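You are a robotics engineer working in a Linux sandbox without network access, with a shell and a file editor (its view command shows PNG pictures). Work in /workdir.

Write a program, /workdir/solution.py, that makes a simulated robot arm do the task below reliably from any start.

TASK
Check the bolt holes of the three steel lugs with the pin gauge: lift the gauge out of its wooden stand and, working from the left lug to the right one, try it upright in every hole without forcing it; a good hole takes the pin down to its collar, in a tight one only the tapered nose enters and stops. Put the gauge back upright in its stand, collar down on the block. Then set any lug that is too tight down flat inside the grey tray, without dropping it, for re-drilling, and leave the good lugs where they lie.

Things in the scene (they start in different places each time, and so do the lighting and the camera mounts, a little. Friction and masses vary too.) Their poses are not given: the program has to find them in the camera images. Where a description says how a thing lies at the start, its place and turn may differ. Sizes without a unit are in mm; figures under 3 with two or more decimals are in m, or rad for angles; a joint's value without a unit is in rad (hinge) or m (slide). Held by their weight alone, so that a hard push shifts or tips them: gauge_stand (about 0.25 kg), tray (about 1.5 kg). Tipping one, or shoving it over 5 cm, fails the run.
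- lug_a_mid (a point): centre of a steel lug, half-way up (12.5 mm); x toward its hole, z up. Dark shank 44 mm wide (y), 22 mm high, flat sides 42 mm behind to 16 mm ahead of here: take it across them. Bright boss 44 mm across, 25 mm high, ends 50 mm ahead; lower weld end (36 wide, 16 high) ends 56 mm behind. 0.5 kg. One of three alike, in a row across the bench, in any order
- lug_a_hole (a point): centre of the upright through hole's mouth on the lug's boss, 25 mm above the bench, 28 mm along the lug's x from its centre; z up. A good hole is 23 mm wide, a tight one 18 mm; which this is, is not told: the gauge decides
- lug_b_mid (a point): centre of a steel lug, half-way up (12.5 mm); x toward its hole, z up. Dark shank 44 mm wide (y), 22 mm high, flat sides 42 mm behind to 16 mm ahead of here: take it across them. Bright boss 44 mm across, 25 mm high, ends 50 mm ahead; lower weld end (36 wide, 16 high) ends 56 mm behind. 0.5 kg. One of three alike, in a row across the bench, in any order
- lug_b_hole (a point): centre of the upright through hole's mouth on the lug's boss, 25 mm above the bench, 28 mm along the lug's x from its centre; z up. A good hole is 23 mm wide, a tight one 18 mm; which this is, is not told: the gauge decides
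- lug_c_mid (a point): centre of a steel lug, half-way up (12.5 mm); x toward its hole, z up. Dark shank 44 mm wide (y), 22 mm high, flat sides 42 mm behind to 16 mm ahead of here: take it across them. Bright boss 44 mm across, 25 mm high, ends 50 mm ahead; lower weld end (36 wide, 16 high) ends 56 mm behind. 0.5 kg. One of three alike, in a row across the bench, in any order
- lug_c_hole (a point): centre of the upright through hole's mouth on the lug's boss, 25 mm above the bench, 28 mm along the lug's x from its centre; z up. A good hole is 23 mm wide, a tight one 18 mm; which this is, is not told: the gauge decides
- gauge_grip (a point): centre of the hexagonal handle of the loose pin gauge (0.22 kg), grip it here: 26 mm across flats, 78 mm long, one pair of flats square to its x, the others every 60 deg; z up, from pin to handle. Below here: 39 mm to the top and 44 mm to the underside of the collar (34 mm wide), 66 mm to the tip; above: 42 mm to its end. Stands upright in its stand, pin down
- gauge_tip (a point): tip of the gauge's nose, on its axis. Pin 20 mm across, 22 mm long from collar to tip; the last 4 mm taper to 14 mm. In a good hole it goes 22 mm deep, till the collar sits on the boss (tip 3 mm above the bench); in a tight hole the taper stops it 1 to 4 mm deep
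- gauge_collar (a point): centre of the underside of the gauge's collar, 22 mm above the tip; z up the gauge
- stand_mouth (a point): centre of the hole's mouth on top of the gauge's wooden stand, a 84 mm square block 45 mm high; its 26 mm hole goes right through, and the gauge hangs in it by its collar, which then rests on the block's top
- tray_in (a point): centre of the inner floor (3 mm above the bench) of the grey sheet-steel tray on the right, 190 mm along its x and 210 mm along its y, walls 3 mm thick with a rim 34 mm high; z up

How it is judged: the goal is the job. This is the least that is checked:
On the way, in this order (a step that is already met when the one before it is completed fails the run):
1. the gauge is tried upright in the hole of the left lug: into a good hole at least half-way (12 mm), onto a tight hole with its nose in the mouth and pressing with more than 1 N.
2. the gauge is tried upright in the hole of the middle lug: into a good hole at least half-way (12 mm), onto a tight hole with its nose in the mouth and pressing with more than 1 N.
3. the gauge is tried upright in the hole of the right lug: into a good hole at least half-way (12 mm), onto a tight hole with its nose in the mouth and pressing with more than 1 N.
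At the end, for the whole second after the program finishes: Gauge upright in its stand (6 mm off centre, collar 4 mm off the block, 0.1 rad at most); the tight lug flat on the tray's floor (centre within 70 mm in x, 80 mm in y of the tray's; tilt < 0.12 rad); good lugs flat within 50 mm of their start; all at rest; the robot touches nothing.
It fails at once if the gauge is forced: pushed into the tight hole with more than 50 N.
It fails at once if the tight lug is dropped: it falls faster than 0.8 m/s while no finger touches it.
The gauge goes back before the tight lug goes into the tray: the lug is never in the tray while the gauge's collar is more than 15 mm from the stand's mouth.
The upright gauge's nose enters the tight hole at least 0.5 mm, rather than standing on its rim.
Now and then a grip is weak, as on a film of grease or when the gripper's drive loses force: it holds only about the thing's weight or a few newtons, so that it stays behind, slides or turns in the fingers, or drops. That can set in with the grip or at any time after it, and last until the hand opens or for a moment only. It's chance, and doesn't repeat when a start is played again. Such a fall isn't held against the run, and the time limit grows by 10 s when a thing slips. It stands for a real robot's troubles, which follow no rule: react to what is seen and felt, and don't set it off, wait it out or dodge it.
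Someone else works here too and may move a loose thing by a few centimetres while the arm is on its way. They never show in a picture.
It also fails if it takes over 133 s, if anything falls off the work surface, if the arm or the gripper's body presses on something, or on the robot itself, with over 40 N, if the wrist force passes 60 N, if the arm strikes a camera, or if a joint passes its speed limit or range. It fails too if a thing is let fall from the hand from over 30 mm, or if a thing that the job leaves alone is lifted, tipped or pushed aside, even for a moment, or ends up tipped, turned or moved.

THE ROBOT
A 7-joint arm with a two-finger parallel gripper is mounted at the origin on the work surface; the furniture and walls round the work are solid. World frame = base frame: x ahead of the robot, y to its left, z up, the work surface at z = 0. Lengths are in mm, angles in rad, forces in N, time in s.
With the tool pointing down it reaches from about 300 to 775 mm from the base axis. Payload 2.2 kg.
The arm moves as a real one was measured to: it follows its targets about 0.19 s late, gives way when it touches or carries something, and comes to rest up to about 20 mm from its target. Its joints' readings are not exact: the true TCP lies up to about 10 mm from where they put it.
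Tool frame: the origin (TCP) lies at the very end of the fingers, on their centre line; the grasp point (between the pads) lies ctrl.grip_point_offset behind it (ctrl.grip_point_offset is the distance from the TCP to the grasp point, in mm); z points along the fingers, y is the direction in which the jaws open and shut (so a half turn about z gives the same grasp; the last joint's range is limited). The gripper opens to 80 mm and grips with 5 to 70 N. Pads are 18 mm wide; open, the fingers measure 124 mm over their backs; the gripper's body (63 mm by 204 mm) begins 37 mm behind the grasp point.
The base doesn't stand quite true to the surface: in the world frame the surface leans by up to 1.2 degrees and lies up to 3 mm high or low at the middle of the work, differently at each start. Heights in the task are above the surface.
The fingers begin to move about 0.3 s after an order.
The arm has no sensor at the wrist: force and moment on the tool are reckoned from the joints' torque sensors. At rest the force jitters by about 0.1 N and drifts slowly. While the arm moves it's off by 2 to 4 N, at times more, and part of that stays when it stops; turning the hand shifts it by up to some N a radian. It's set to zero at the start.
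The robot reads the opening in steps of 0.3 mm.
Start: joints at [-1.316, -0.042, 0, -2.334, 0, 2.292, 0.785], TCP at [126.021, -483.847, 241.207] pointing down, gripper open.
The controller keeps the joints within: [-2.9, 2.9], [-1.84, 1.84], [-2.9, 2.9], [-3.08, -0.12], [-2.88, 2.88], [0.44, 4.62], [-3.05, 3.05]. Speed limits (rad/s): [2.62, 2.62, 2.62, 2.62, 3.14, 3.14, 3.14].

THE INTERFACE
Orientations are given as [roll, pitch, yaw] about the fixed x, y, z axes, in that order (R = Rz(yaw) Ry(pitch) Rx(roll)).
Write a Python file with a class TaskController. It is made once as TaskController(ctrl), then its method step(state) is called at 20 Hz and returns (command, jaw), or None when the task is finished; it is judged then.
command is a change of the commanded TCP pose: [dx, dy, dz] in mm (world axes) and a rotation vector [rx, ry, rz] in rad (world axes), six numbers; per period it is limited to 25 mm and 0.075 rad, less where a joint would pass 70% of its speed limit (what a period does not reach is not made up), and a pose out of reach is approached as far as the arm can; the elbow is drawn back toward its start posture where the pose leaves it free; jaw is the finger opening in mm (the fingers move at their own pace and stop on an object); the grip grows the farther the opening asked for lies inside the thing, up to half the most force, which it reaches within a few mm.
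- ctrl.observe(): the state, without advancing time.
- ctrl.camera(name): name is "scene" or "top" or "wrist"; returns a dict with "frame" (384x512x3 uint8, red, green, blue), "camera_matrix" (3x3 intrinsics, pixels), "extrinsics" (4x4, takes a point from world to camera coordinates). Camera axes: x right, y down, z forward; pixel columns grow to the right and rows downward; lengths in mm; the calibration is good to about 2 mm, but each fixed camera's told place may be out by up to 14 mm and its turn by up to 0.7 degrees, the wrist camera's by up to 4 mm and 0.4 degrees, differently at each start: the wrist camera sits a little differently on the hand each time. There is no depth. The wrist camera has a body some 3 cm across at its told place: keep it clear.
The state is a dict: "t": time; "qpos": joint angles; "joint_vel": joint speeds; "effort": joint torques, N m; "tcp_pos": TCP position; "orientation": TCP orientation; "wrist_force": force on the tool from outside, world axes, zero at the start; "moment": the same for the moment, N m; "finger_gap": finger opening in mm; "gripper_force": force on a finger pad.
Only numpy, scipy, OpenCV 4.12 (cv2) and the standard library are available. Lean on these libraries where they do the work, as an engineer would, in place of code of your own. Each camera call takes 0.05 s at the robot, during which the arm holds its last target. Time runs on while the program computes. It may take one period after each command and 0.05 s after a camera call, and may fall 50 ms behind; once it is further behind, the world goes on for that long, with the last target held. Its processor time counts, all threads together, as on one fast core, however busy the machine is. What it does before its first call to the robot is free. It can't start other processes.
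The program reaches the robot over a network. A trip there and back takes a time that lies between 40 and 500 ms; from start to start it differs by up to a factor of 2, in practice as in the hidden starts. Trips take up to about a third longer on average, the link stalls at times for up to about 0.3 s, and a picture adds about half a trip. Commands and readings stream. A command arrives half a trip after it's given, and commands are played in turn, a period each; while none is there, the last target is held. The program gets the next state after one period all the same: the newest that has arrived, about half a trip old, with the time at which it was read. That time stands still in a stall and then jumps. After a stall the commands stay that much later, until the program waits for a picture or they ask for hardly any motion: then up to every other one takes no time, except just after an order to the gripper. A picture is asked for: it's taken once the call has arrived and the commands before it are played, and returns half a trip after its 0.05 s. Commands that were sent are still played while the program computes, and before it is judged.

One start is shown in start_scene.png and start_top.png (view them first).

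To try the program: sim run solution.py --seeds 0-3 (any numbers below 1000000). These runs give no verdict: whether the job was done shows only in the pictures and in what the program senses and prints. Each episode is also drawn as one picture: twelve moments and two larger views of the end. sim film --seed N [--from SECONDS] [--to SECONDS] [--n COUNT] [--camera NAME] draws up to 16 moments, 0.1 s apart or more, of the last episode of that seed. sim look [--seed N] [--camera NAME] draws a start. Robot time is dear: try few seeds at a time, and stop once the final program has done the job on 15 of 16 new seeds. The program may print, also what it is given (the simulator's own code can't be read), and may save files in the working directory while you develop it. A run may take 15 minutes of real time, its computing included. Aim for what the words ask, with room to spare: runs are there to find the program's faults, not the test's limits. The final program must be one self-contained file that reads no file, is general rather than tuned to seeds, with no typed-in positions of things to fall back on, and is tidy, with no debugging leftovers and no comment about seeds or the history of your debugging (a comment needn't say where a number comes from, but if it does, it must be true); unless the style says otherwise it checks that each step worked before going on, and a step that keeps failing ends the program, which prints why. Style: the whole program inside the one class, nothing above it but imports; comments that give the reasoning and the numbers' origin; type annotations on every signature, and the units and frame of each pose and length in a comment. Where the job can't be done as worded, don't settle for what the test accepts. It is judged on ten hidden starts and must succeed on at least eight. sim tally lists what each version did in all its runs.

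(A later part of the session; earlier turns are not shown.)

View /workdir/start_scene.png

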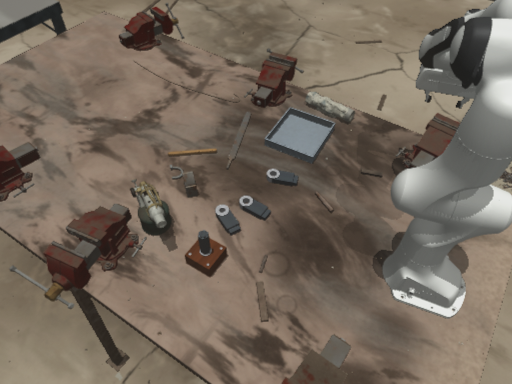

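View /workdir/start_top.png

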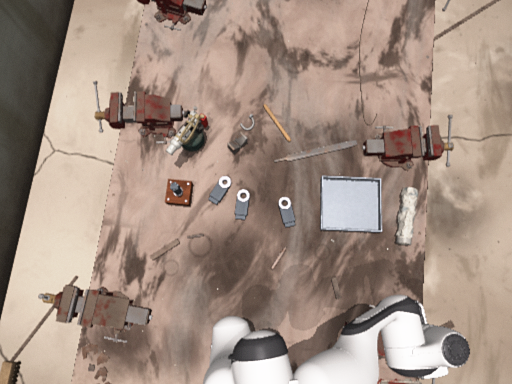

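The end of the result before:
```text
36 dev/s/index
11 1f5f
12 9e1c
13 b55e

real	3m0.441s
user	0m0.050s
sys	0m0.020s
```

```bash
cd /workdir && wc solution.py && sed -n 1,560p solution.py
```

```bash
cd /workdir && sed -n 560,1200p solution.py
```

```text
 1182  9330 73852 solution.py
"""Check three lugs' bolt holes with the pin gauge, put the gauge back, and set tight lugs in the tray."""
from collections.abc import Generator
from types import SimpleNamespace
from typing import Any

import cv2
import numpy as np
from numpy.typing import ArrayLike
from scipy.spatial.transform import Rotation


class TaskController:
    """The job is written as generators; each yield is one control period.

    Lengths are in mm, angles in rad, forces in N, times in s. A pose is a 4x4 matrix. "World" is
    the base frame as the joint readings give it. That is up to 10 mm off the truth, so every thing
    is measured again with the wrist camera just before it is touched, and the gauge is measured in
    the same picture as the hole, which cancels the error of the camera's mount.

    A step that fails raises RuntimeError with the reason. The job then recovers and tries again,
    and ends, printing the reason, when the same stage keeps failing.
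    """

    PERIOD = 0.05
    TRIES = 5  # failures of one stage before the job is given up

    # Sizes from the task, mm.
    LUG_CENTRE = (-28.0, 0.0, -12.5)  # in the lug's frame, whose origin is the hole's mouth
    PIN = 22.0  # collar's underside to tip
    TIP = (0.0, 0.0, -22.0)  # in the gauge's frame, whose origin is the collar's underside
    # The handle is gripped 18 mm above its centre (44). Its end then stays 13 mm clear of the gripper's
    # body, and its top corner shows in the wrist picture, from which its lean in the hand is read.
    GRIP_HEIGHT = 62.0
    GAUGE_WEIGHT, LUG_WEIGHT = 2.2, 4.9  # N
    PUSH = 4.0  # N added when a hole stops the gauge: clearly felt, and far from the 50 N that is forcing

    # The arm: a Franka's link table (a mm, d mm, alpha rad), which reproduces the reported TCP.
    LINKS = ((0, 333, 0), (0, 0, -np.pi / 2), (0, 316, np.pi / 2), (82.5, 0, np.pi / 2),
             (-82.5, 384, -np.pi / 2), (0, 0, np.pi / 2), (88, 0, np.pi / 2))
    FLANGE_TO_TCP = 112.2  # mm
    # Its joint and flange springs, dampers (SI units) and joint friction (N m): round figures close
    # to a fit of recorded moves. Friction against such soft springs leaves some 4 mm of dead band.
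    JOINT_SPRING, FLANGE_SPRING = (40, 30, 50, 25, 35, 25, 10), (400, 400, 400, 15, 15, 15)
    JOINT_DAMPER, FLANGE_DAMPER = (4, 6, 5, 5, 3, 2, 1), (37, 37, 37, 2, 2, 2)
    FRICTION = (0.75, 0.95, 0.75, 0.85, 0.75, 0.75, 0.4)
    # A tight hole catches the nose within 2 mm only, so for fine work the joints are kept from
    # sticking by a dither (N m) of about twice their friction: 5 Hz for the heavy joints, 10 Hz for
    # the light ones of the wrist, which would swing too far at 5 Hz.
    DITHER_SLOW = (1.6, 2.5, 1.6, 2.3, 0.0, -0.3, 0.0)
    DITHER_FAST = (0.0, 0.0, 0.0, 0.0, -1.3, 1.3, 0.0)
    STEERED = (0.0, 0.0, 45.0)  # tool frame, mm: the point held on course, about the held gauge's tip

    def __init__(self, ctrl: Any) -> None:
        self.ctrl = ctrl
        self._build_models()
        self.state = ctrl.observe()
        self.goal = self._tool()  # world pose that the tool should have
        self.sent = self.goal.copy()  # world pose that the commands so far add up to
        self.speed = np.zeros(6)  # of the goal at the steered point, world: mm/s and rad/s
        self.trim = np.zeros(6)  # offset against sag and bias, world: mm and rad
        self.trim_felt = np.zeros(6)  # how much of the trim should show in the readings by now
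        self.history = [(-np.inf, self.goal, self.trim, np.inf)]  # time, goal, trim, unrest
        self.misses = [np.zeros(3)] * 4  # steered point less its goal over one dither cycle, world, mm
        self.free = True  # nothing is touched, so a miss is the arm's own and may be trimmed away
        self.fine = False  # the dither is wanted
        self.dither = 0.0  # its present share of full strength
        self.ticks = 0
        self.trips = [0.3]  # network round trips as timed on pictures, s; the first is a mid-range guess
        self.jaw = 80.0  # mm
        self.load = 0.0  # weight in the hand, N
        self.push = 0.0  # downward force asked of the tool, N
        self.held = None  # pose of the held thing in the tool frame
        self.gripped = np.eye(4)  # the same when the fingers closed
        self.width = 0.0  # its width between the pads, mm
        self.slipped = False  # it has moved in the fingers since they closed
        self.felt = np.zeros(3)  # world position (mm) of the held thing when the pads last felt it
        self.lost = None  # world position (mm) at which a thing left the hand, until it is gripped again
        self.searches = 0  # places at which it has been looked for in vain
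        self.pads = np.array([0.0, 0.0, -ctrl.grip_point_offset])  # grasp point, tool frame, mm
        self.mount = np.eye(4)  # pose of the wrist camera in the tool frame
        self.lugs, self.stand, self.tray, self.gauge = [], np.eye(4), np.eye(4), np.eye(4)  # world poses
        self.surveyed = []  # world positions of the stand and the lugs as the top camera gave them, mm
        self.tray_aside = np.eye(4)  # world pose of the tray as the scene camera last gave it
        self.job = self._job()

    def step(self, state: dict) -> tuple[np.ndarray, float] | None:
        """One control period: the change of the commanded TCP pose (world; mm, rad) and the opening (mm)."""
        fresh = state["t"] > self.state["t"]
        self.state = state
        if fresh:
            self._learn()
        self.speed = np.zeros(6)
        try:
            next(self.job)
        except StopIteration:
            return None
        except RuntimeError as failure:
            self._say(f"giving up: {failure}")
            return None
        return self._command(), self.jaw

    def _say(self, text: str) -> None:
        print(f"{self.state['t']:6.1f} s  {text}")

    # ------------------------------------------------------------------ the job

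    def _job(self) -> Generator:
        shot = self._shoot("wrist")  # the arm is still, so picture and readings agree
        self.mount = np.linalg.inv(shot["extrinsics"] @ self._tool())
        self.lugs, self.stand, self.tray = self._survey(self._view(self._shoot("top")))
        self.surveyed = [pose[:3, 3].copy() for pose in (self.stand, *self.lugs)]
        self.tray_aside = self._tray_from_aside(self._view(self._shoot("scene")), self.tray)

        tight = yield from self._check_lugs()
        self.tray = self._pose(self._survey_error(len(self.lugs))) @ self.tray
        for count, index in enumerate(tight):
            # Several lugs go side by side, 62 mm apart, which leaves room for a finger between them.
            yield from self._reject_lug(index, 62.0 * (count - (len(tight) - 1) / 2))
        self._say(f"done: gauge in its stand, {len(tight)} lug(s) in the tray")

    def _survey_error(self, count: int) -> np.ndarray:
        """World shift (mm) that corrects the top camera, judged by the stand and the first count lugs."""
        errors = [pose[:3, 3] - seen for pose, seen in zip((self.stand, *self.lugs[:count]), self.surveyed)]
        return np.median(errors + [np.zeros(3)] * (count % 2), axis=0)  # a median ignores a thing that was moved

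    def _check_lugs(self) -> Generator[None, None, list[int]]:
        """Try every hole and put the gauge back. Returns the indices of the tight lugs."""
        good, failures = [], [0] * (len(self.lugs) + 1)
        while True:
            try:
                if self.held is None:
                    yield from self._take_gauge()
                if len(good) == len(self.lugs):
                    yield from self._hang_gauge()
                    self._see_gauge_in_stand((yield from self._look()))
                    return [index for index, passed in enumerate(good) if not passed]
                good.append((yield from self._try_lug(len(good))))
                lug = self.lugs[len(good) - 1]
                # Only from lug to lug may the gauge travel lower than the stand's top, 20 mm above theirs.
                height = lug[2, 3] + (38 if len(good) == len(self.lugs) else 24)
                yield from self._lift_gauge(height, self.lug_model, lug if good[-1] else None)
            except RuntimeError as failure:
                failures[len(good)] += 1
                if failures[len(good)] >= self.TRIES:
                    raise
                yield from self._back_off(failure)

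    def _back_off(self, failure: RuntimeError) -> Generator:
        """After a failed step: stop pushing and rise straight up, with the hand open if it is empty."""
        self._say(f"{failure}; trying again")
        self.push, self.fine = 0.0, False
        self.goal = self._pose((0, 0, max(0.0, self._tool()[2, 3] - self.goal[2, 3]))) @ self.goal
        if self.held is None:
            self.jaw = max(self.jaw, 50.0)
            yield from self._wait(self._delay() + 0.6)
        # The TCP goes high enough for a held gauge's tip, or else the bare fingers, to pass over the stand.
        height = self.stand[2, 3] + (95 if self.held is not None else 115)
        try:
            yield from self._rise(max(5.0, height - self.goal[2, 3]), 90)
        except RuntimeError as loss:
            yield from self._back_off(loss)
        self.free = True

    # ------------------------------------------------------------------ the gauge

    def _take_gauge(self) -> Generator:
        """Find the gauge, in its stand or where it fell, grip it across two flats and lift it clear."""
        model, hole, in_stand = None, None, self.lost is None
        if not in_stand:
            model, hole = yield from self._find_lost_gauge()
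            if self.gauge[2, 2] < 0.9:
                # A lying gauge is stood in the stand by a leaning hand, and then gripped as usual.
                yield from self._pick_up_gauge()
                yield from self._hang_gauge()
                in_stand = True
        if in_stand:
            # The camera stays on the robot's side of the hand, away from the tall things beyond the work.
            yield from self._glide(self._downward(self.stand[:3, 3] + [0, 0, 135], np.pi), 350)
            view = yield from self._look()
            self.stand = self._find(view, self.stand_model, self.stand)
            model, hole, self.gauge = self.stand_model, self.stand, self._standing_gauge(view, self.stand)
        self.jaw = 80.0
        yield from self._glide(self._pose((0, 0, 50)) @ self._gauge_grasp(), 200)
        yield from self._glide(self._gauge_grasp(), 110)
        yield from self._close_on_gauge()
        yield from self._lift_gauge(self.stand[2, 3] + 18, model, hole)

    def _close_on_gauge(self) -> Generator:
        """With the open fingers beside the standing gauge's handle: measure it once more, line up and grip."""
        view = yield from self._look()
        self.gauge = self._standing_gauge(view, self.gauge, 0.1)
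        self.jaw = 46.0
        yield from self._glide(self._gauge_grasp(), 40, fine=True)
        yield from self._settle(1.2, 2.0)
        yield from self._grip(self.gauge, 26.0, self.GAUGE_WEIGHT)

    def _standing_gauge(self, view: SimpleNamespace, guess: np.ndarray, swing: float = np.pi / 6) -> np.ndarray:
        """World pose of the gauge standing at about a guessed world pose, turned by at most swing (rad) from it."""
        gauge, match = self._locate(view, self.gauge_model, guess, 5, swing)
        if match < 0.55:
            self.lost = guess[:3, 3]
            raise RuntimeError(f"the gauge is not where it should stand (match {match:.2f})")
        return gauge

    def _stood(self, hole: np.ndarray) -> np.ndarray:
        """World pose that the held gauge takes when let go, hanging by its collar in a hole (world pose)."""
        seat = np.linalg.inv(hole) @ self._tool() @ self.held
        return hole @ self._pose((seat[0, 3], seat[1, 3], 0), (0, 0, self._yaw(seat)))

    def _gauge_grasp(self) -> np.ndarray:
        """World pose of the tool on the handle: of the six ways across its flats, that with the camera to the robot."""
        sixths = round((np.pi - self._yaw(self.gauge)) / (np.pi / 3))
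        self.gauge = self._turned(self.gauge, [sixths * np.pi / 3])[0]
        return self.gauge @ self._pose((0, 0, self.GRIP_HEIGHT), (np.pi, 0, 0)) @ self._pose(-self.pads)

    def _lift_gauge(self, height: float, model: SimpleNamespace | None, hole: np.ndarray | None) -> Generator:
        """Draw the gauge straight up till its tip is at a world height (mm), and see that it came along.

        If it is in a hole that can hold it (a model's, at a world pose), a grip that has slipped is renewed there.
        """
        for last in (False, False, True):
            if self.slipped and hole is not None:
                self._say("taking a new grip")
                self.gauge = self._stood(hole)
                self.lost = self.gauge[:3, 3]  # where to look for it, should the new grip fail
                yield from self._release(46.0)
                yield from self._glide(self._gauge_grasp(), 40, fine=True)
                yield from self._close_on_gauge()
            yield from self._rise(height - self._apply(self.goal @ self.held, self.TIP)[2], 60, fine=True)
            self.free = True
            self._track_gauge((yield from self._look()))
            if last or hole is None or not self.slipped:
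                return
            hole = yield from self._seat_gauge(model, hole)

    def _seat_gauge(self, model: SimpleNamespace, hole: np.ndarray) -> Generator[None, None, np.ndarray]:
        """Lower the gauge to its collar into a hole known to take it. Takes and returns the thing's world pose."""
        hole, depth, off_centre, _ = yield from self._probe(model, hole)
        if depth < self.PIN - 4 or off_centre > 5:
            raise RuntimeError(f"the gauge went {depth:.1f} mm into the {model.name}, {off_centre:.1f} mm off centre")
        return hole

    def _hang_gauge(self) -> Generator:
        """Hang the gauge in its stand, let go and rise above it."""
        self.stand = yield from self._seat_gauge(self.stand_model, self.stand)
        self.gauge = self._stood(self.stand)
        yield from self._release(70.0)
        yield from self._rise(72, 150)

    def _see_gauge_in_stand(self, view: SimpleNamespace) -> None:
        """Check in a picture from above that the gauge hangs upright in its stand, collar down."""
        seat = np.linalg.inv(self.stand) @ self.gauge
        self.stand = self._find(view, self.stand_model, self.stand)
        self.gauge = self._standing_gauge(view, self.stand @ seat)
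        seat = np.linalg.inv(self.stand) @ self.gauge
        # Hanging properly, it has 3 mm of play in the hole.
        if np.linalg.norm(seat[:2, 3]) > 4.5 or abs(seat[2, 3]) > 3 or seat[2, 2] < np.cos(0.07):
            raise RuntimeError("the gauge does not sit right in its stand")
        self._say("the gauge is back in its stand")
< truncated lines 261-327 >
...  # 2 mm above the axis, so that the fingertips' corners stay off the bench.
            frame[:3] = np.c_[pin, side, np.cross(pin, side), self._apply(self.gauge, (0, 0, 48)) + [0, 0, 2]]
            return frame @ self._pose((0, 0, 0), (0, 0.6, 0)) @ self._pose(-self.pads)

        self.jaw = 46.0
        yield from self._glide(self._pose((0, 0, 110)) @ grasp(), 250)
        yield from self._glide(self._pose((0, 0, 35)) @ grasp(), 150)
        view = yield from self._look()
        span = np.arange(-10, 11, 1.5)
        poses = [self._pose(self.gauge[:3, 3], (0, 0, turn)) @ self._pose(-self.gauge[:3, 3]) @ self.gauge
                 for turn in np.arange(-0.09, 0.1, 0.03)]
        rough = self._scan(view, self.gauge_model, poses, self._grid(span, span, np.arange(-6, 7, 3)), 2.0)
        self.gauge, match = self._fit(view, self.gauge_model, rough, (5, 5, 5, 0.05, 0.05, 0.2), (0, 0, 38))
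        if match < 0.5:
            raise RuntimeError(f"the lying gauge is not to be seen from near (match {match:.2f})")
        yield from self._reach_down(grasp())
        yield from self._grip(self.gauge, 28.0, self.GAUGE_WEIGHT)  # across flats or corners, 26 to 30 mm
        yield from self._rise(140, 130)
        self.free = True
        # The hand turns in the open space on the robot's side of the stand, and then leans in the arm's own plane.
        bearing = np.arctan2(self.stand[1, 3], self.stand[0, 3])
        yield from self._glide(self._downward([450 * np.cos(bearing), 450 * np.sin(bearing), self.goal[2, 3]],
                                              bearing + np.pi), 220)
        self._track_gauge((yield from self._look()))
        yield from self._glide(self._over(self.stand, 45, -40), 200)

    def _track_gauge(self, view: SimpleNamespace) -> None:
        """Measure the gauge in the hand, note whether it has slipped, and blank it out of the view."""
        guess, just_gripped = view.tool @ self.held, self.held is self.gripped
        across = np.arange(-5, 5.1) if just_gripped else [0]  # closing jaws centre it
        pose, match, slides = guess, 0.0, np.arange(-33, 18, 1.5)
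        # First where it was, then slid along the handle, then as far as a weak grip would let it swing.
        for swings, aside, along, enough in (([0], [0], [0], 0.8), (np.arange(-0.06, 0.061, 0.02), [0], slides, 0.7),
                                             (np.arange(-0.6, 0.61, 0.04), np.arange(-9, 10, 1.5), slides, 0.0)):
            axes = np.array([np.cross(view.tool[:3, 1], guess[:3, 2]), view.tool[:3, 1], guess[:3, 2]])
            rough = self._scan(view, self.gauge_model, self._swung(view, swings),
                               self._grid(aside, across, along) @ axes, 1.8)
            pose, match = max((pose, match), self._refine_gauge(view, rough), key=lambda fit: fit[1])
            if match > enough:
                break
        if match < 0.5:
            raise RuntimeError(f"the gauge is not to be seen in the hand (match {match:.2f})")
        self.held = np.linalg.inv(view.tool) @ pose
        if not self.slipped and self._has_slipped(4.0, 0.15):
            self._say("the gauge has slipped in the fingers")
        if just_gripped:  # the gripped handle shows where the middle of the jaws lies in the camera's terms
            self.pads[1] = self._apply(self.held, (0, 0, self.GRIP_HEIGHT))[1]
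        self._blank(view, self.gauge_model.solids, pose)

    def _refine_gauge(self, view: SimpleNamespace, pose: np.ndarray) -> tuple[np.ndarray, float]:
        """World pose and match of the held gauge, from a rough world pose."""
        # Seen nearly end on, its lean and its distance are easily confused. So the handle's foot is
        # fitted first, and then the gauge is swung about it until the faint top corner falls in place.
        foot = np.array([0.0, 0.0, 5.0])
        pose, match = self._fit(view, self.gauge_model, pose, (10, 10, 15, 0.1, 0.15, 0.2), foot)
        hexagon = self.gauge_model.solids[0][0]
        corner = np.c_[np.linspace(hexagon[[0, 0]], hexagon[[1, -1]], 16)[1:9].reshape(-1, 2), np.full(16, 83.0)]
        for _ in range(2):
            swung = [pose @ self._pose(foot, (0, angle, 0)) @ self._pose(-foot) for angle in np.arange(0.12, -0.12, -0.002)]
            pixels = np.array([self._pixels(view, self._apply(candidate, corner)) for candidate in swung])
            below, above = (self._sample(view.logs, pixels + [0, rows]).mean(2) for rows in (1.5, -1.5))
            steps = np.where(pixels[..., 1] < len(view.logs) - 3, below - above, 0.0)
            steps = np.abs(np.median(steps.reshape(-1, 8, 2), axis=1)).min(1)  # the weaker of its two edges
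            # The first step from the foot's side is the corner; later ones belong to the round cap on it.
            # The faintest corner seen was a step of 5 %.
            strong = np.flatnonzero(steps > max(0.025, 0.3 * steps.max()))
            if not len(strong):
                break
            pose = swung[strong[0] + steps[strong[0]:strong[0] + 6].argmax()]
            pose, match = self._fit(view, self.gauge_model, pose, (10, 10, 15, 0.1, 0.003, 0.2), foot)
        return pose, match

    def _swung(self, view: SimpleNamespace, angles: ArrayLike) -> list[np.ndarray]:
        """World poses of the held thing, swung between the pads by each of the angles (rad)."""
        return [view.tool @ self._pose(self.pads, (0, angle, 0)) @ self._pose(-self.pads) @ self.held
                for angle in angles]

    def _has_slipped(self, slide: float, swing: float) -> bool:
        """Note whether the held thing has slid (mm) or swung (rad) by more than this since it was gripped."""
        change = self.held @ np.linalg.inv(self.gripped)
        slid = (self._apply(change, self.pads) - self.pads)[[0, 2]]
        self.slipped = bool(self.slipped or np.linalg.norm(slid) > slide or abs(change[0, 2]) > swing)
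        return self.slipped

    def _try_lug(self, index: int) -> Generator[None, None, bool]:
        """Try the gauge in a lug's hole and leave it there. Returns whether the hole is good."""
        if np.array_equal(self.lugs[index][:3, 3], self.surveyed[index + 1]):
            self.lugs[index] = self._pose(self._survey_error(index)) @ self.lugs[index]
        self.lugs[index], depth, off_centre, force = yield from self._probe(self.lug_model, self.lugs[index])
        report = f"lug {index + 1}: {depth:.1f} mm deep, {off_centre:.1f} mm off centre, {force:.0f} N"
        if depth > 17 and off_centre < 4:
            self._say(f"{report}: good")
            return True
        # A nose on the rim is 2 mm or more off centre and not in at all; a tight mouth centres it, 2.7 mm deep.
        if 1.2 < depth < 8 and off_centre < 1.8 and (force > 2 or self.slipped):
            self._say(f"{report}: tight")
            return False
        raise RuntimeError(f"{report}: no clear verdict")

    def _over(self, hole: np.ndarray, height: float, beyond: float = 0.0) -> np.ndarray:
        """World pose of the tool that stands the held gauge on a hole's axis (world pose), tip at a height (mm).

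        beyond (mm) sets it off to the side away from the camera, so that the collar does not hide the hole.
        """
        # The hand keeps its heading, as far as the last joint's range allows.
        heading = min(self._split(self.goal)[3], np.arctan2(hole[1, 3], hole[0, 3]) + 3.3)
        tool = self._pose((0, 0, height + self.PIN)) @ np.linalg.inv(self.held)
        tool = self._turned(hole, [heading - self._split(hole @ tool)[3]])[0] @ tool
        return self._pose((-beyond * np.cos(heading), -beyond * np.sin(heading), 0)) @ tool

    def _probe(self, model: SimpleNamespace,
               hole: np.ndarray) -> Generator[None, None, tuple[np.ndarray, float, float, float]]:
        """Lower the gauge into the hole of a thing last seen at a world pose, and push on it gently.

        Returns the thing's world pose, the tip's depth and distance from the hole's axis (mm), and the push (N).
        """
        height, beyond = max(20.0, self._apply(self.goal @ self.held, self.TIP)[2] - hole[2, 3]), 20.0
        if self.held[2, 2] > -0.85:  # a leaning hand's camera sees the hole only from low down and short of it
            height, beyond = 20.0, -25.0
        for _ in range(self.TRIES):
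            yield from self._glide(self._over(hole, height, beyond), 220)
            view = yield from self._look()
            self._track_gauge(view)
            guess, hole = hole, self._find(view, model, hole)
            if np.linalg.norm(hole[:2, 3] - guess[:2, 3]) < 14:  # else the view was a poor one
                break
        yield from self._glide(self._over(hole, 4.0), 70, fine=True)
        yield from self._settle(0.55 if model is self.lug_model else 1.2, 1.5)

        def depth(tool: np.ndarray) -> float:
            return float(-self._apply(np.linalg.inv(hole) @ tool @ self.held, self.TIP)[2])

        # Slowly into the mouth. If a tight hole stops the nose (at 2.7 mm), the goal runs only 7 mm
        # ahead, which is 4 N on an arm of about 0.55 N/mm. Past 7 mm the pin itself is surely in.
        idle, waited = [self.state["wrist_force"][2]], 0.0
        while depth(self._tool()) < 7 and waited < self._delay():
            self.free = self.free and depth(self._tool()) < -1
            if self.free:
                idle.append(self.state["wrist_force"][2])
            if depth(self.goal) < 10:
                yield from self._sink(hole[:3, 2], 10.0)
            else:
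                waited += self.PERIOD
                yield from self._tick()
        self.free = False
        if depth(self._tool()) >= 7:
            while depth(self.goal) < self.PIN + 1.5 and self.misses[-1][2] < 7:
                yield from self._sink(hole[:3, 2], 28.0)
        # The rest of the push is asked for as a force: a goal pressed deeper would shove sideways too.
        for share in (0.25, 0.5, 0.75, 1, 1, 1):
            self.push = share * self.PUSH
            yield from self._tick()
        view = yield from self._look()
        force, self.push = self.state["wrist_force"][2] - np.mean(idle), 0.0
        self._track_gauge(view)
        seen, match = self._locate(view, model, hole, 5, 0.0, height_known=True)
        if match < 0.45:
            raise RuntimeError(f"the hole is no longer under the gauge (match {match:.2f})")
        hole = self._pose(seen[:3, 3] - hole[:3, 3]) @ hole
        tip = self._apply(np.linalg.inv(hole) @ view.tool @ self.held, self.TIP)
        return hole, depth(view.tool), float(np.linalg.norm(tip[:2])), float(force)

    # ------------------------------------------------------------------ the tight lug

    def _reject_lug(self, index: int, slot: float) -> Generator:
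        """Bring a lug into the tray, slot (mm) along the tray's y from its middle, and see that it lies flat there."""
        self.lost, failures = None, 0
        while True:
            try:
                if self.held is None:
                    view = yield from self._look_at_lug(index)
                    if self._lies_in_tray(view, self.lugs[index]):  # it may have fallen just right
                        break
                    yield from self._take_lug(index)
                yield from self._place_lug(index, slot)
                view = yield from self._look_at_lug(index)
                if self._lies_in_tray(view, self.lugs[index]):
                    break
                raise RuntimeError("the lug does not lie flat in the tray")
            except RuntimeError as failure:
                failures += 1
                if failures >= self.TRIES:
                    raise
                yield from self._back_off(failure)
        self._say(f"lug {index + 1} lies flat in the tray")

    def _search_on(self, name: str, match: float) -> RuntimeError:
        """Move the search for a fallen thing along the row, to either side in turn, and give the failure to raise."""
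        self.searches += 1
        self.lost = self.lost + [0, 130 * self.searches * (-1) ** self.searches, 0]  # mm, under half a picture's width
        return RuntimeError(f"the fallen {name} is not to be seen here (match {match:.2f})")

    def _look_at_lug(self, index: int) -> Generator[None, None, SimpleNamespace]:
        """Measure a lug from above, where it was last seen or where it was lost."""
        lug = self.lugs[index]
        if self.lost is not None:
            lug = self._pose([*(self.lost - lug[:3, 3])[:2], 0]) @ lug
        # At this height the fingers pass over the gauge, and the hand may turn its camera to the boss.
        yield from self._glide(self._downward([*self._apply(lug, self.LUG_CENTRE)[:2], self.stand[2, 3] + 120],
                                              self._yaw(lug)), 300)
        view = yield from self._look()
        if self.lost is None:
            self.lugs[index] = self._find(view, self.lug_model, lug)
        else:
            for other in self.lugs[:index] + self.lugs[index + 1:]:
                self._blank(view, [(self._circle(20, 16), -1.0, 0.0)], other)  # without its boss it is not taken for this one
            self.lugs[index], self.lost = self._fallen_lug(view, lug), None
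        return view

    def _fallen_lug(self, view: SimpleNamespace, guess: np.ndarray) -> np.ndarray:
        """World pose of a lug that fell near a guessed world pose and may lean on something."""
        flat = self._locate(view, self.lug_model, guess, 100, 1.6)
        if flat[1] < 0.7:
            pose, near = flat[0], np.arange(-9, 10, 3)
            poses = [pose @ self._pose((0, 0, 0), (0, 0, turn)) @ self._pose((0, 0, 0), (roll, pitch, 0))
                     for turn, roll, pitch in self._grid((-0.15, 0, 0.15), np.arange(-0.6, 0.7, 0.2), np.arange(-0.45, 0.5, 0.15))]
            shifts = (self._grid(near, near, np.arange(0, 0.17, 0.04))
                      @ np.array([[1, 0, 0], [0, 1, 0], view.eye - pose[:3, 3]]))
            leaning = self._fit(view, self.lug_model, self._scan(view, self.lug_model, poses, shifts, 2.0),
                                (5, 5, 8, 0.2, 0.2, 0.1))
            flat = max(flat, leaning, key=lambda fit: fit[1])
        if flat[1] < 0.5:
            raise self._search_on("lug", flat[1])
        return self._levelled(flat[0])

    def _lies_in_tray(self, view: SimpleNamespace, lug: np.ndarray) -> bool:
        """Whether a lug at a world pose lies flat in the tray, 10 mm inside the bounds that the task sets."""
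        centre = self._apply(lug, self.LUG_CENTRE)
        if np.any(np.abs(self._apply(np.linalg.inv(self.tray), centre)[:2]) > 110):
            return False
        tray, _ = self._locate(view, self.tray_model, self.tray, 30, 0.1, height_known=True)
        centre = self._apply(np.linalg.inv(tray), centre)
        # Flat on the floor, its centre is 18.5 mm below the rim.
        return bool(abs(centre[0]) < 60 and abs(centre[1]) < 70 and centre[2] < -8
                    and lug[:3, 2] @ self.stand[:3, 2] > np.cos(0.08))
```

```text
                    and lug[:3, 2] @ self.stand[:3, 2] > np.cos(0.08))

    def _take_lug(self, index: int) -> Generator:
        """Grip a lug across its shank and lift it higher than the tray's rim."""
        lug = self.lugs[index]
        grasp, self.jaw = self._lug_grasp(index)
        above = self._pose((0, 0, 34)) @ lug @ grasp  # fingertips some 14 mm over the boss
        if np.linalg.norm(above[:2, 3] - self.goal[:2, 3]) > 15:
            yield from self._glide(self._pose((0, 0, self.goal[2, 3] - above[2, 3])) @ above, 150)
        yield from self._glide(above, 180)
        seen, match = self._locate((yield from self._look()), self.lug_model, lug, 6, 0.0)
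        if match < 0.5:
            raise RuntimeError(f"the lug is no longer under the hand (match {match:.2f})")
        lug = self.lugs[index] = self._levelled(seen)
        yield from self._reach_down(lug @ grasp)
        yield from self._grip(lug, 44.0, self.LUG_WEIGHT)
        yield from self._rise(55, 70, fine=True)  # the rim is 34 mm high
        self.free = True
        self._track_lug((yield from self._look()))
        if self.slipped:
            yield from self._set_down(lug)
            raise RuntimeError("the lug has slipped in the fingers and was put back")

    def _reach_down(self, grasp: np.ndarray) -> Generator:
        """Line the open fingers up just above a thing that lies on the bench, and lower them to a world pose."""
        yield from self._glide(self._pose((0, 0, 28)) @ grasp, 40, fine=True)
        yield from self._settle(1.2, 3.0)
        self.free = False
        yield from self._glide(grasp, 35, fine=True)
        yield from self._wait(self._delay() + 0.1)
        if self._tool()[2, 3] - self.goal[2, 3] > 8:
            raise RuntimeError("a finger has landed on something")

    def _lug_grasp(self, index: int) -> tuple[np.ndarray, float]:
        """Pose of the tool in a lug's frame, and opening (mm), that keep hand and fingers clear of the other things."""

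        def skin(outline: np.ndarray, z: float, count: int) -> np.ndarray:
            points = np.linspace(outline, np.roll(outline, 1, 0), count).reshape(-1, 2)
            return np.c_[points, np.full(len(points), z)]

        tops = [self._apply(self.gauge, skin(self._circle(15, 12), 86, 1)),
                self._apply(self.stand, skin(self._rectangle(-42, 42, 42), 0, 12)),
                self._apply(self.tray, skin(self._rectangle(-98, 98, 108), 0, 36))]
        tops += [self._apply(other, skin(outline, top, 10)) for other in self.lugs[:index] + self.lugs[index + 1:]
                 for outline, _, top in self.lug_model.solids]
        obstacles = np.vstack([np.vstack(tops) - [0, 0, drop] for drop in range(0, 90, 15)])
        options = []
        for lean, along in self._grid((0, 0.15, -0.15, 0.3, -0.3), (8, 0, -8, -16, -24)):
            # The pads' middle is 14 mm above the bench, which leaves the fingertips 5 mm above it.
            grasp = (self._pose((self.LUG_CENTRE[0] + along, 0, -11), (0, lean, 0))
                     @ self._pose((0, 0, 0), (np.pi, 0, 0)) @ self._pose(-self.pads))
            points = self._apply(np.linalg.inv(self.lugs[index] @ grasp), obstacles)
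            x, y, z = (points - self.pads).T
            body = np.max([np.abs(x) - 31.5, np.abs(y) - 102, z + 37], axis=0).min()
            camera = np.linalg.norm(points - self.mount[:3, 3], axis=1).min() - 20
            # In the wrist picture a finger is 14 mm thick beside its pad and swells to 22 above; here 50 mm open.
            fingers = np.max([np.abs(x) - 10, np.abs(y) - 25 - np.interp(z, (-23, -9), (22, 14)), z - 12], axis=0).min()
            # Room beyond 8 mm is of no use; then upright and over the centre of mass is best.
            merit = min(body, camera, fingers, 8) - 0.08 * abs(along) - 8 * abs(lean)
            options.append((merit, grasp, 50 + 2 * float(np.clip(fingers - 3, 0, 3))))
        return max(options, key=lambda option: option[0])[1:]

    def _track_lug(self, view: SimpleNamespace) -> None:
        """Measure the lug in the hand and note whether it has slipped."""
        shifts = self._grid(np.arange(-4, 4.1), np.arange(-3, 3.1), np.arange(-4, 17, 2.0)) @ view.tool[:3, :3].T
        pose = self._scan(view, self.lug_model, self._swung(view, np.arange(-0.6, 0.61, 0.1)), shifts, 3.0)
        pose, match = self._fit(view, self.lug_model, pose, (3, 3, 3, 0.03, 0.1, 0.05), self.LUG_CENTRE)
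        if match < 0.35:
            self.slipped = True
        else:
            self.held = np.linalg.inv(view.tool) @ pose
            self._has_slipped(5.0, 0.12)

    def _place_lug(self, index: int, slot: float) -> Generator:
        """Set the held lug down in the tray, slot (mm) along the tray's y from its middle."""
        for _ in range(self.TRIES):
            # The lug lies along the tray's x; the floor is 31 mm below the rim, the lug 25 mm high.
            place = self.tray @ self._pose((-self.LUG_CENTRE[0], slot, -6))
            hover = place @ np.linalg.inv(self.held)
            hover[2, 3] = max(self.goal[2, 3], hover[2, 3] + 50)  # 19 mm over the rim
            if np.linalg.norm(hover[:2, 3] - self.goal[:2, 3]) < 12:
                break
            yield from self._glide(hover, 220)
            # The tray may have been moved. The lug hides it from the wrist camera and the arm from the top one.
            seen = self._tray_from_aside((yield from self._look("scene")), self.tray_aside)
            self.tray, self.tray_aside = self.tray @ np.linalg.inv(self.tray_aside) @ seen, seen
        self._track_lug((yield from self._look()))
        self.lugs[index] = place
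        yield from self._set_down(place)
        yield from self._rise(50, 150)

    def _tray_from_aside(self, view: SimpleNamespace, tray: np.ndarray) -> np.ndarray:
        """World pose of the tray in a scene picture, some centimetres at most from a guessed world pose."""
        # The hand, and the wrist above it, as boxes in the tool frame.
        self._blank(view, [(self._rectangle(-45, 95, 115), -150.0, -30.0), (self._rectangle(-70, 70, 45), -60.0, 15.0),
                           (self._rectangle(-70, 70, 70), -330.0, -150.0)], self._tool())
        span = np.arange(-60, 61, 3)
        tray = self._scan(view, self.tray_model, self._turned(tray, np.arange(-0.3, 0.31, 0.05)),
                          self._grid(span, span, [0]), 0.8)
        return self._fit(view, self.tray_model, tray, (5, 5, 0.1, 0.001, 0.001, 0.05))[0]

    def _set_down(self, place: np.ndarray) -> Generator:
        """Lower the held lug to about a world pose until the surface carries it, and let go."""
        tool = place @ np.linalg.inv(self.held)
        yield from self._glide(self._pose((0, 0, 12)) @ tool, 70, fine=True)
        yield from self._wait(0.3)
        # The arm's lag behind its goal tells of contact more surely than the force reading does.
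        self.free, lag = False, max(0.0, self.misses[-1][2])
        while self.misses[-1][2] < lag + 5:
            if self.goal[2, 3] < tool[2, 3] - 35:
                raise RuntimeError("the lug does not meet the surface")
            yield from self._sink(place[:3, 2], 18.0)
        if self._tool()[2, 3] > tool[2, 3] + 15:
            raise RuntimeError("the lug has met something above the surface")
        yield from self._release(54.0)

    # ------------------------------------------------------------------ gripper

    def _grip(self, thing: np.ndarray, width: float, weight: float) -> Generator:
        """Close on a thing at a world pose, of a width (mm) and weight (N), and check the opening."""
        self.fine, self.free, self.jaw = False, False, 0.0
        self.held = self.gripped = np.linalg.inv(self._tool()) @ thing
        start = since = self.state["t"]
        gap = self.state["finger_gap"]
        while self.state["t"] < start + 3 and (gap > width + 5 or self.state["t"] < since + 0.15):
            yield
            if abs(self.state["finger_gap"] - gap) > 0.4:  # more than one step of the reading: still closing
                gap, since = self.state["finger_gap"], self.state["t"]
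        if abs(gap - width) > 3:
            self.held = None
            raise RuntimeError(f"the fingers closed to {gap:.1f} mm instead of {width:.0f}")
        self.width, self.load, self.slipped = width, weight, False
        self.lost, self.felt = None, thing[:3, 3]

    def _release(self, opening: float) -> Generator:
        """Take the push off a thing that now rests on something, and open the fingers (mm)."""
        self.held, self.load, self.fine = None, 0.0, False
        goal = self.goal.copy()
        goal[2, 3] = self._tool()[2, 3]
        self.goal, self.jaw = goal, opening  # the fingers start 0.3 s later, when the push is off
        start = self.state["t"]
        while self.state["finger_gap"] < opening - 2:
            if self.state["t"] > start + 3:
                raise RuntimeError("the fingers do not open")
            yield
        self.free = True

    def _tick(self) -> Generator:
        """Let one period pass, and notice if the grip goes slack or the hand has lost what it held."""
        yield
        if self.held is None:
            return
        if self.state["finger_gap"] < self.width - 7:
            self.held, self.load, self.lost, self.searches = None, 0.0, self.felt, 0
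            raise RuntimeError("the hand has lost what it held")
        if self.state["gripper_force"] > 0.5:
            self.felt = (self._tool() @ self.held)[:3, 3]
        if self.state["gripper_force"] < 15 and not self.slipped:  # a sound grip shows 35 N
            self.slipped = True
            self._say("the grip has gone slack")

    # ------------------------------------------------------------------ motion

    def _tool(self) -> np.ndarray:
        """World pose of the tool in the latest readings."""
        return self._pose(self.state["tcp_pos"], Rotation.from_euler("xyz", self.state["orientation"]).as_rotvec())

    def _delay(self) -> float:
        """Time (s) from giving a command to seeing it act in the readings: a round trip and the drives' delay."""
        return float(np.median(self.trips)) + 0.1

    def _downward(self, position: ArrayLike, yaw: float) -> np.ndarray:
        """World pose of the tool pointing down at a world position (mm), its x axis at a heading (rad)."""
        return self._pose(position, (0, 0, yaw)) @ self._pose((0, 0, 0), (np.pi, 0, 0))

    def _split(self, pose: np.ndarray) -> np.ndarray:
        """A world pose of the tool as radius (mm), bearing, height (mm), heading, and lean about x and y."""
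        bearing = np.arctan2(pose[1, 3], pose[0, 3])
        axis = np.cross([0, 0, -1], pose[:3, 2])
        lean = axis * np.arctan2(np.linalg.norm(axis), -pose[2, 2]) / (np.linalg.norm(axis) + 1e-12)
        # Of the equal headings, that within half a turn of where the last joint is at zero.
        middle = bearing + np.pi / 4
        yaw = (self._yaw(self._pose((0, 0, 0), -lean) @ pose) - middle + np.pi) % (2 * np.pi) - np.pi + middle
        return np.array([np.hypot(pose[0, 3], pose[1, 3]), bearing, pose[2, 3], yaw, lean[0], lean[1]])

    def _advance(self, goal: np.ndarray) -> Generator:
        """Move the goal to a nearby world pose in one period."""
        self.speed = np.r_[self._apply(goal, self.STEERED) - self._apply(self.goal, self.STEERED),
                           cv2.Rodrigues(goal[:3, :3] @ self.goal[:3, :3].T)[0].ravel()] / self.PERIOD
        self.goal = goal
        yield from self._tick()

    def _glide(self, target: np.ndarray, speed: float, fine: bool = False) -> Generator:
        """Move the goal smoothly, in an arc round the base, to a world pose, at no more than a speed (mm/s)."""
        self.fine = fine
        start = self._split(self.goal)
        change = self._split(target) - start
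        length, angle = np.linalg.norm(change[:3] * [1, start[0], 1]), np.linalg.norm(change[3:])
        cruise = max(length / speed, angle / 1.3, 0.1)  # s; 1.3 rad/s is within the 0.075 rad a period
        ramp = min(cruise, max(0.2, length / cruise / 550, angle / cruise / 3))  # s, at 550 mm/s2 or 3 rad/s2
        pace = np.convolve(np.ones(int(np.ceil(cruise / self.PERIOD))), np.hanning(round(1.3 * ramp / self.PERIOD) + 2)[1:-1])
        for share in np.cumsum(pace) / pace.sum():
            radius, bearing, height, yaw, *lean = start + share * change
            goal = self._pose((0, 0, 0), (*lean, 0)) @ self._downward((0, 0, 0), yaw)
            goal[:3, 3] = radius * np.cos(bearing), radius * np.sin(bearing), height
            yield from self._advance(goal)

    def _rise(self, height: float, speed: float, fine: bool = False) -> Generator:
        """Move straight up by a height (mm)."""
        yield from self._glide(self._pose((0, 0, height)) @ self.goal, speed, fine)

    def _wait(self, duration: float) -> Generator:
        end = self.state["t"] + duration
        while self.state["t"] < end:
            yield from self._tick()

    def _settle(self, across: float, upward: float) -> Generator:
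        """Hold the goal until the steered point is within the tolerances (mm) of it."""
        self.fine = True
        yield from self._wait(self._delay())
        start, calm = self.state["t"], 0
        while calm < 3:
            yield from self._tick()
            miss = np.mean(self.misses, axis=0)
            ease = 1 + max(0.0, self.state["t"] - start - 2.5) / 2  # rather a little off than never
            calm = calm + 1 if np.linalg.norm(miss[:2]) < across * ease and abs(miss[2]) < upward * ease else 0
            if self.state["t"] > start + 6:
                raise RuntimeError(f"the arm stays {np.linalg.norm(miss):.1f} mm from its goal")

    def _sink(self, up: np.ndarray, speed: float) -> Generator:
        """Move the goal for one period against a world direction, at a speed (mm/s)."""
        yield from self._advance(self._pose(-speed * self.PERIOD * up) @ self.goal)

    def _learn(self) -> None:
        """Compare the readings with the goal as it was one delay ago, and trim the difference away."""
        then = self.state["t"] - self._delay()
        _, goal, trim, _ = [entry for entry in self.history if entry[0] <= then][-1]
        tool = self._tool()
        miss = np.r_[self._apply(tool, self.STEERED) - self._apply(goal, self.STEERED),
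                     cv2.Rodrigues(tool[:3, :3] @ goal[:3, :3].T)[0].ravel()]
        self.misses = self.misses[1:] + [miss[:3]]
        # Trim that is still on its way is not asked for twice (a Smith predictor; the arm takes some 0.4 s).
        self.trim_felt = self.trim_felt + (trim - self.trim_felt) * self.PERIOD / 0.4
        window = [unrest for time, _, _, unrest in self.history if then - 0.3 <= time <= then + 0.15]
        busy = max(window) if len(window) > 6 else np.inf  # fewer, and a picture or a stall lies in it
        if self.free and busy < 30:
            # Height is left alone while sinking, where a lag only means that the delay is misjudged.
< truncated lines 248-402 >
...de, sight = np.roll(outline, -1, 0) - outline, eye[:2] - outline
            facing = side[:, 1] * sight[:, 0] - side[:, 0] * sight[:, 1] > 0
            foot, top = (np.c_[outline, np.full(len(outline), z)] for z in (low, high))
            for ring, seen in ((foot, facing | (eye[2] < low)), (top, facing | (eye[2] > high))):
                starts.append(ring[seen])
                ends.append(np.roll(ring, -1, 0)[seen])
            outlined = facing != np.roll(facing, 1)
            starts.append(foot[outlined])
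            ends.append(top[outlined])
        starts, spans = np.vstack(starts), np.vstack(ends) - np.vstack(starts)
        lengths = np.linalg.norm(spans, axis=1)
        counts = np.maximum(1, np.round(lengths / model.pitch)).astype(int)
        edge = np.repeat(np.arange(len(counts)), counts)
        share = np.concatenate([(np.arange(n) + 0.5) / n for n in counts])
        points = starts[edge] + spans[edge] * share[:, None]
        seen = ~self._hidden(points, eye, model.solids)
        return points[seen], (spans / lengths[:, None])[edge][seen]

    # ------------------------------------------------------------------ pictures

    def _view(self, shot: dict) -> SimpleNamespace:
        """A camera's picture with the maps that the searches read."""
        colour = shot["frame"].astype(np.float32)
        # Shadows scale the colours, so in logarithms contrasts and hues stay much the same in them.
        logs = np.log(cv2.GaussianBlur(colour, (0, 0), 0.7) + 8)
        gx, gy = (cv2.Sobel(logs, cv2.CV_32F, dx, 1 - dx, scale=1 / 8) for dx in (1, 0))
        # Edge direction as a doubled angle, so light-to-dark and dark-to-light count alike, and
        # levelled off, so a faint edge counts nearly as much as a strong one.
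        power = (gx * gx + gy * gy).sum(2) + 0.003
        lines = np.dstack([(gx * gx - gy * gy).sum(2) / power, (2 * gx * gy).sum(2) / power])
        return SimpleNamespace(colour=colour, logs=logs, lines=lines,
                    project=shot["camera_matrix"] @ shot["extrinsics"][:3],
                    eye=np.linalg.inv(shot["extrinsics"])[:3, 3],
                    clear=np.ones(colour.shape[:2], np.float32), tool=None)

    @staticmethod
    def _pixels(view: SimpleNamespace, points: np.ndarray) -> np.ndarray:
        """Pixel (column, row) of world points (mm)."""
        rays = points @ view.project[:, :3].T + view.project[:, 3]
        return rays[..., :2] / np.maximum(rays[..., 2:], 1.0)

    @staticmethod
    def _sample(image: np.ndarray, pixels: np.ndarray) -> np.ndarray:
        """The image read between pixels at an (m, n, 2) array of places; zero outside it."""
        return cv2.remap(image, pixels.astype(np.float32), None, cv2.INTER_LINEAR)

    def _normals(self, view: SimpleNamespace, points: np.ndarray, directions: np.ndarray) -> np.ndarray:
        """Unit normals, in the picture, of edges given by world points (mm) and directions."""
        along = self._pixels(view, points + directions) - self._pixels(view, points)
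        return np.c_[along[:, 1], -along[:, 0]] / (np.linalg.norm(along, axis=1)[:, None] + 1e-9)

    def _blank(self, view: SimpleNamespace, solids: list, pose: np.ndarray) -> None:
        """Take solids at a world pose out of the picture, because they hide what is looked for next."""
        for outline, low, high in solids:
            corners = np.vstack([np.c_[outline, np.full(len(outline), z)] for z in (low, high)])
            hull = cv2.convexHull(np.round(self._pixels(view, self._apply(pose, corners))).astype(np.int32))
            cv2.fillConvexPoly(view.clear, hull, 0.0)
            cv2.polylines(view.clear, [hull], True, 0.0, 5)

    def _shifted(self, view: SimpleNamespace, image: np.ndarray, points: np.ndarray, shifts: np.ndarray) -> np.ndarray:
        """The image read at world points under each of the world shifts (mm): shifts x points."""
        rays = (points @ view.project[:, :3].T + view.project[:, 3]).astype(np.float32)
        moves = (shifts @ view.project[:, :3].T).astype(np.float32)
        u, v, depth = (moves[:, None, i] + rays[None, :, i] for i in range(3))
        depth = np.maximum(depth, 1)
        return np.concatenate([cv2.remap(image, u[i:i + 30000] / depth[i:i + 30000], v[i:i + 30000] / depth[i:i + 30000],
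                                         cv2.INTER_LINEAR) for i in range(0, len(shifts), 30000)])  # remap's size limit

    def _scan(self, view: SimpleNamespace, model: SimpleNamespace, poses: list[np.ndarray], shifts: np.ndarray,
              blur: float) -> np.ndarray:
        """Of the world poses under each of the world shifts (mm), the one whose edges match best.

        blur (pixels) widens the picture's edges to bridge the steps between the candidates.
        """
        lines = cv2.GaussianBlur(view.lines * view.clear[..., None], (0, 0), blur)
        best, best_score = poses[0], -np.inf
        for pose in poses:
            points, directions = self._edges(view, model, pose)
            stride = max(1, len(points) // 60)  # some 60 points tell a shape well enough
            points, directions = self._apply(pose, points[::stride]), directions[::stride] @ pose[:3, :3].T
            nx, ny = self._normals(view, points, directions).T
            wanted = np.c_[nx * nx - ny * ny, 2 * nx * ny].astype(np.float32)
            scores = self._shifted(view, lines, points, shifts).reshape(len(shifts), -1) @ wanted.ravel() / len(points)
            if scores.max() > best_score:
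                best, best_score = self._pose(shifts[scores.argmax()]) @ pose, scores.max()
        return best

    def _fit(self, view: SimpleNamespace, model: SimpleNamespace, guess: np.ndarray, slack: ArrayLike,
             pivot: ArrayLike = (0.0, 0.0, 0.0)) -> tuple[np.ndarray, float]:
        """Pull a model's edges onto the picture's. Returns the world pose and the share of edge points matched.

        slack is how far the guess may be out, in the thing's frame: three shifts (mm) and three turns (rad)
        about the pivot (mm, in the same frame).
        """
        change, pose, share = np.zeros(7), guess, 0.0
        # The seventh unknown is how far (pixels) all edges seem to lie to their bright side, as bevelled ones do.
        stiffness = np.diag(1 / np.square([*slack, model.bevel]))
        for reach in (5.0, 3.0, 2.0, 2.0, 1.5, 1.5):  # how far an edge is looked for, pixels
            local, directions = self._edges(view, model, pose)
            points = self._apply(pose, local)
            pixels = self._pixels(view, points)
            normals = self._normals(view, points, directions @ pose[:3, :3].T)
            steps = np.arange(-reach - 1, reach + 1.1, 0.5)
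            across = pixels[:, None] + steps[:, None] * normals[:, None]
            usable = self._sample(view.clear, across).min(1) > 0.9
            if usable.sum() < 15:
                return guess, 0.0
            profile = self._sample(view.colour, across)
            slope = np.linalg.norm(profile[:, 2:] - profile[:, :-2], axis=2)
            # An edge is a peak of the slope, of at least 2 % of the brightness a pixel; near ones are preferred.
            middle = slope[:, 1:-1]
            contrast = middle / (np.linalg.norm(profile[:, 2:-2], axis=2) + 20)
            peaks = (middle >= slope[:, :-2]) & (middle > slope[:, 2:]) & (contrast > 0.02)
            merit = peaks * np.sqrt(contrast) * np.exp(-np.square(steps[2:-2] / reach))
            rows, at = np.arange(len(local)), merit.argmax(1)
            before, top, after = (slope[rows, at + i] for i in range(3))
            miss = steps[at + 2] + 0.25 * (after - before) / np.maximum(2 * top - before - after, 1e-6)
            found = usable & (merit[rows, at] > 0)
            brighter = np.sign(profile[rows, at + 4].sum(1) - profile[rows, at].sum(1))
            miss = np.where(found, miss - change[6] * brighter, 0.0)
            share = float(np.sum(found & (np.abs(miss) < 0.8)) / usable.sum())
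            # Pixels moved along the normal per mm of shift and per rad of turn, in the thing's frame.
            pull = np.stack([np.sum((self._pixels(view, points + 0.1 * axis) - pixels) * normals, 1) / 0.1
                             for axis in pose[:3, :3].T], 1)
            jacobian = np.c_[pull, np.cross(local - pivot, pull), brighter]
            trust = found * np.minimum(contrast[rows, at] / 0.08, 1)
            step = np.zeros(7)
            for _ in range(4):  # reweighted, so that shadow edges and other strays lose their say
                weight = trust / (1 + np.square((miss - jacobian @ step) / (0.35 * reach))) ** 2
                step = np.linalg.solve(jacobian.T @ (weight[:, None] * jacobian) + stiffness,
                                       jacobian.T @ (weight * miss) - stiffness @ change)
            change += step
            pose = pose @ self._pose(step[:3] + pivot, step[3:6]) @ self._pose(np.negative(pivot))
        return pose, share

    def _turned(self, pose: np.ndarray, yaws: ArrayLike) -> list[np.ndarray]:
        """The pose turned about its own z axis by each of the angles (rad)."""
        return [pose @ self._pose((0, 0, 0), (0, 0, yaw)) for yaw in yaws]

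    def _locate(self, view: SimpleNamespace, model: SimpleNamespace, guess: np.ndarray, span: float, swing: float,
                height_known: bool = False) -> tuple[np.ndarray, float]:
        """World pose and match of a thing within span (mm) and swing (rad, about its z) of a guessed world pose."""
        cell = np.linalg.norm(guess[:3, 3] - view.eye) / 70  # mm, some 5 pixels
        wide, near = np.linspace(-span, span, 1 + 2 * int(np.ceil(span / cell))), np.linspace(-cell, cell, 7)
        pose = self._scan(view, model, self._turned(guess, np.linspace(-swing, swing, 1 + 2 * round(swing / 0.1))),
                          self._grid(wide, wide, [0]), 2.5)
        # The second search also runs along the sight line, since a guessed height may be 10 mm out.
        shifts = (self._grid(near, near, [0] if height_known else np.linspace(-0.06, 0.06, 7))
                  @ np.array([[1, 0, 0], [0, 1, 0], pose[:3, 3] - view.eye]))
        pose = self._scan(view, model, self._turned(pose, (-0.07, -0.035, 0, 0.035, 0.07)), shifts, 1.2)
        return self._fit(view, model, pose, (5, 5, 0.3 if height_known else 8, 0.025, 0.025, 0.1))

    def _find(self, view: SimpleNamespace, model: SimpleNamespace, guess: np.ndarray) -> np.ndarray:
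        """World pose of a lug or the stand, which may have been moved some centimetres from a guessed world pose."""
        # The search widens in steps, so that a lug is preferred to its like-looking neighbour.
        best, best_match = guess, 0.0
        for span in (14, 32, 60):
            pose, match = self._locate(view, model, guess, span, 0.8 if model is self.stand_model else 0.5)
            if match > best_match:
                best, best_match = pose, match
            if match > 0.65:
                break
        if best_match < 0.5:
            raise RuntimeError(f"the {model.name} is not to be seen (match {best_match:.2f})")
        return best if model is self.stand_model else self._levelled(best)

    def _levelled(self, lug: np.ndarray) -> np.ndarray:
        """A lug's world pose, if it lies flat, with the bench's slope as the stand shows it, which is more exact."""
        seat = np.linalg.inv(self.stand) @ lug
        return lug if seat[2, 2] < np.cos(0.1) else self.stand @ self._pose(seat[:3, 3], (0, 0, self._yaw(seat)))

    def _survey(self, view: SimpleNamespace) -> tuple[list[np.ndarray], np.ndarray, np.ndarray]:
        """Rough world poses of the lugs (left to right), the stand and the tray in the top picture."""
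        red, green, blue = (np.ascontiguousarray(view.logs[..., i]) for i in range(3))
        warmth = red - blue  # the bench is warm, steel is not, wood is warmer still

        def places(cell: float, z: float) -> np.ndarray:
            spots = self._grid(np.arange(250, 775, cell), np.arange(-650, 650, cell), [z])
            radius = np.linalg.norm(spots[:, :2], axis=1)
            return spots[(radius > 300) & (radius < 775)]  # the arm's reach

        def read(image: np.ndarray, outline: np.ndarray, spots: np.ndarray, yaw: float = 0.0) -> np.ndarray:
            points = self._apply(self._pose((0, 0, 0), (0, 0, yaw)), np.c_[outline, np.zeros(len(outline))])
            return self._shifted(view, image, points, spots)

        # Wood lies above the bench both in red over green and in green over blue; red paint only in the first.
        wood = np.minimum(red - green, 1.5 * (green - blue))
        spots = places(5.0, 45.0)
        stands = (np.sort(read(wood, self._circle(33, 16), spots), axis=1)[:, 3:9].mean(1)
                  - read(wood, self._circle(75, 16), spots).mean(1))
        stand = self._pose(spots[stands.argmax()])

        # A boss is a ring brighter than the hole in it and than nearly all that is round it.
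        spots = places(4.0, 25.0)
        spots = spots[np.linalg.norm(spots - stand[:3, 3], axis=1) > 60]  # the gauge's collar is a ring too
        ring = read(blue, self._circle(16, 12), spots)
        rings = (np.sort(ring - read(blue, self._circle(28, 12), spots), axis=1)[:, :8].mean(1)
                 + 0.5 * np.minimum(ring.mean(1) - read(blue, np.zeros((1, 2)), spots)[:, 0], 0.4))
        # Of the best rings, the lugs are those with a cool, dark shank on one side.
        shank, beside = self._grid((-32, -47, -62), (-12, 0, 12)), self._grid((-32, -47, -62), (-33, 33))
        found = []
        for _ in range(8):
            spot, score = spots[[rings.argmax()]], rings.max()
            rings[np.linalg.norm(spots - spot, axis=1) < 40] = -np.inf
            yaws = np.arange(-np.pi, np.pi, 0.1)
            shanks = [read(warmth, beside, spot, yaw).mean() - read(warmth, shank, spot, yaw).mean() for yaw in yaws]
            found.append((min(score, 0.5) + 2 * max(shanks), self._pose(spot[0], (0, 0, yaws[np.argmax(shanks)]))))
        found.sort(key=lambda item: -item[0])
        lugs = sorted((pose for _, pose in found[:3]), key=lambda pose: -self._apply(pose, self.LUG_CENTRE)[1])

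        # The tray is the one cool patch of its size.
        spots = places(8.0, 34.0)
        trays = (read(warmth, self._circle(165, 24), spots).mean(1)
                 - read(warmth, self._grid(np.linspace(-88, 88, 7), np.linspace(-98, 98, 7)), spots).mean(1))
        near = np.arange(-21, 22, 3)
        tray = self._scan(view, self.tray_model,
                          [self._pose(spots[trays.argmax()], (0, 0, yaw)) for yaw in np.arange(-0.8, 0.81, 0.05)],
                          self._grid(near, near, [0]), 1.0)
        # In sample pictures true things scored over 0.9, 0.2 and 0.2.
        if found[2][0] < 0.7 or stands.max() < 0.12 or trays.max() < 0.12:
            raise RuntimeError("the top picture does not show three lugs, the stand and the tray")
        return lugs, stand, tray
```

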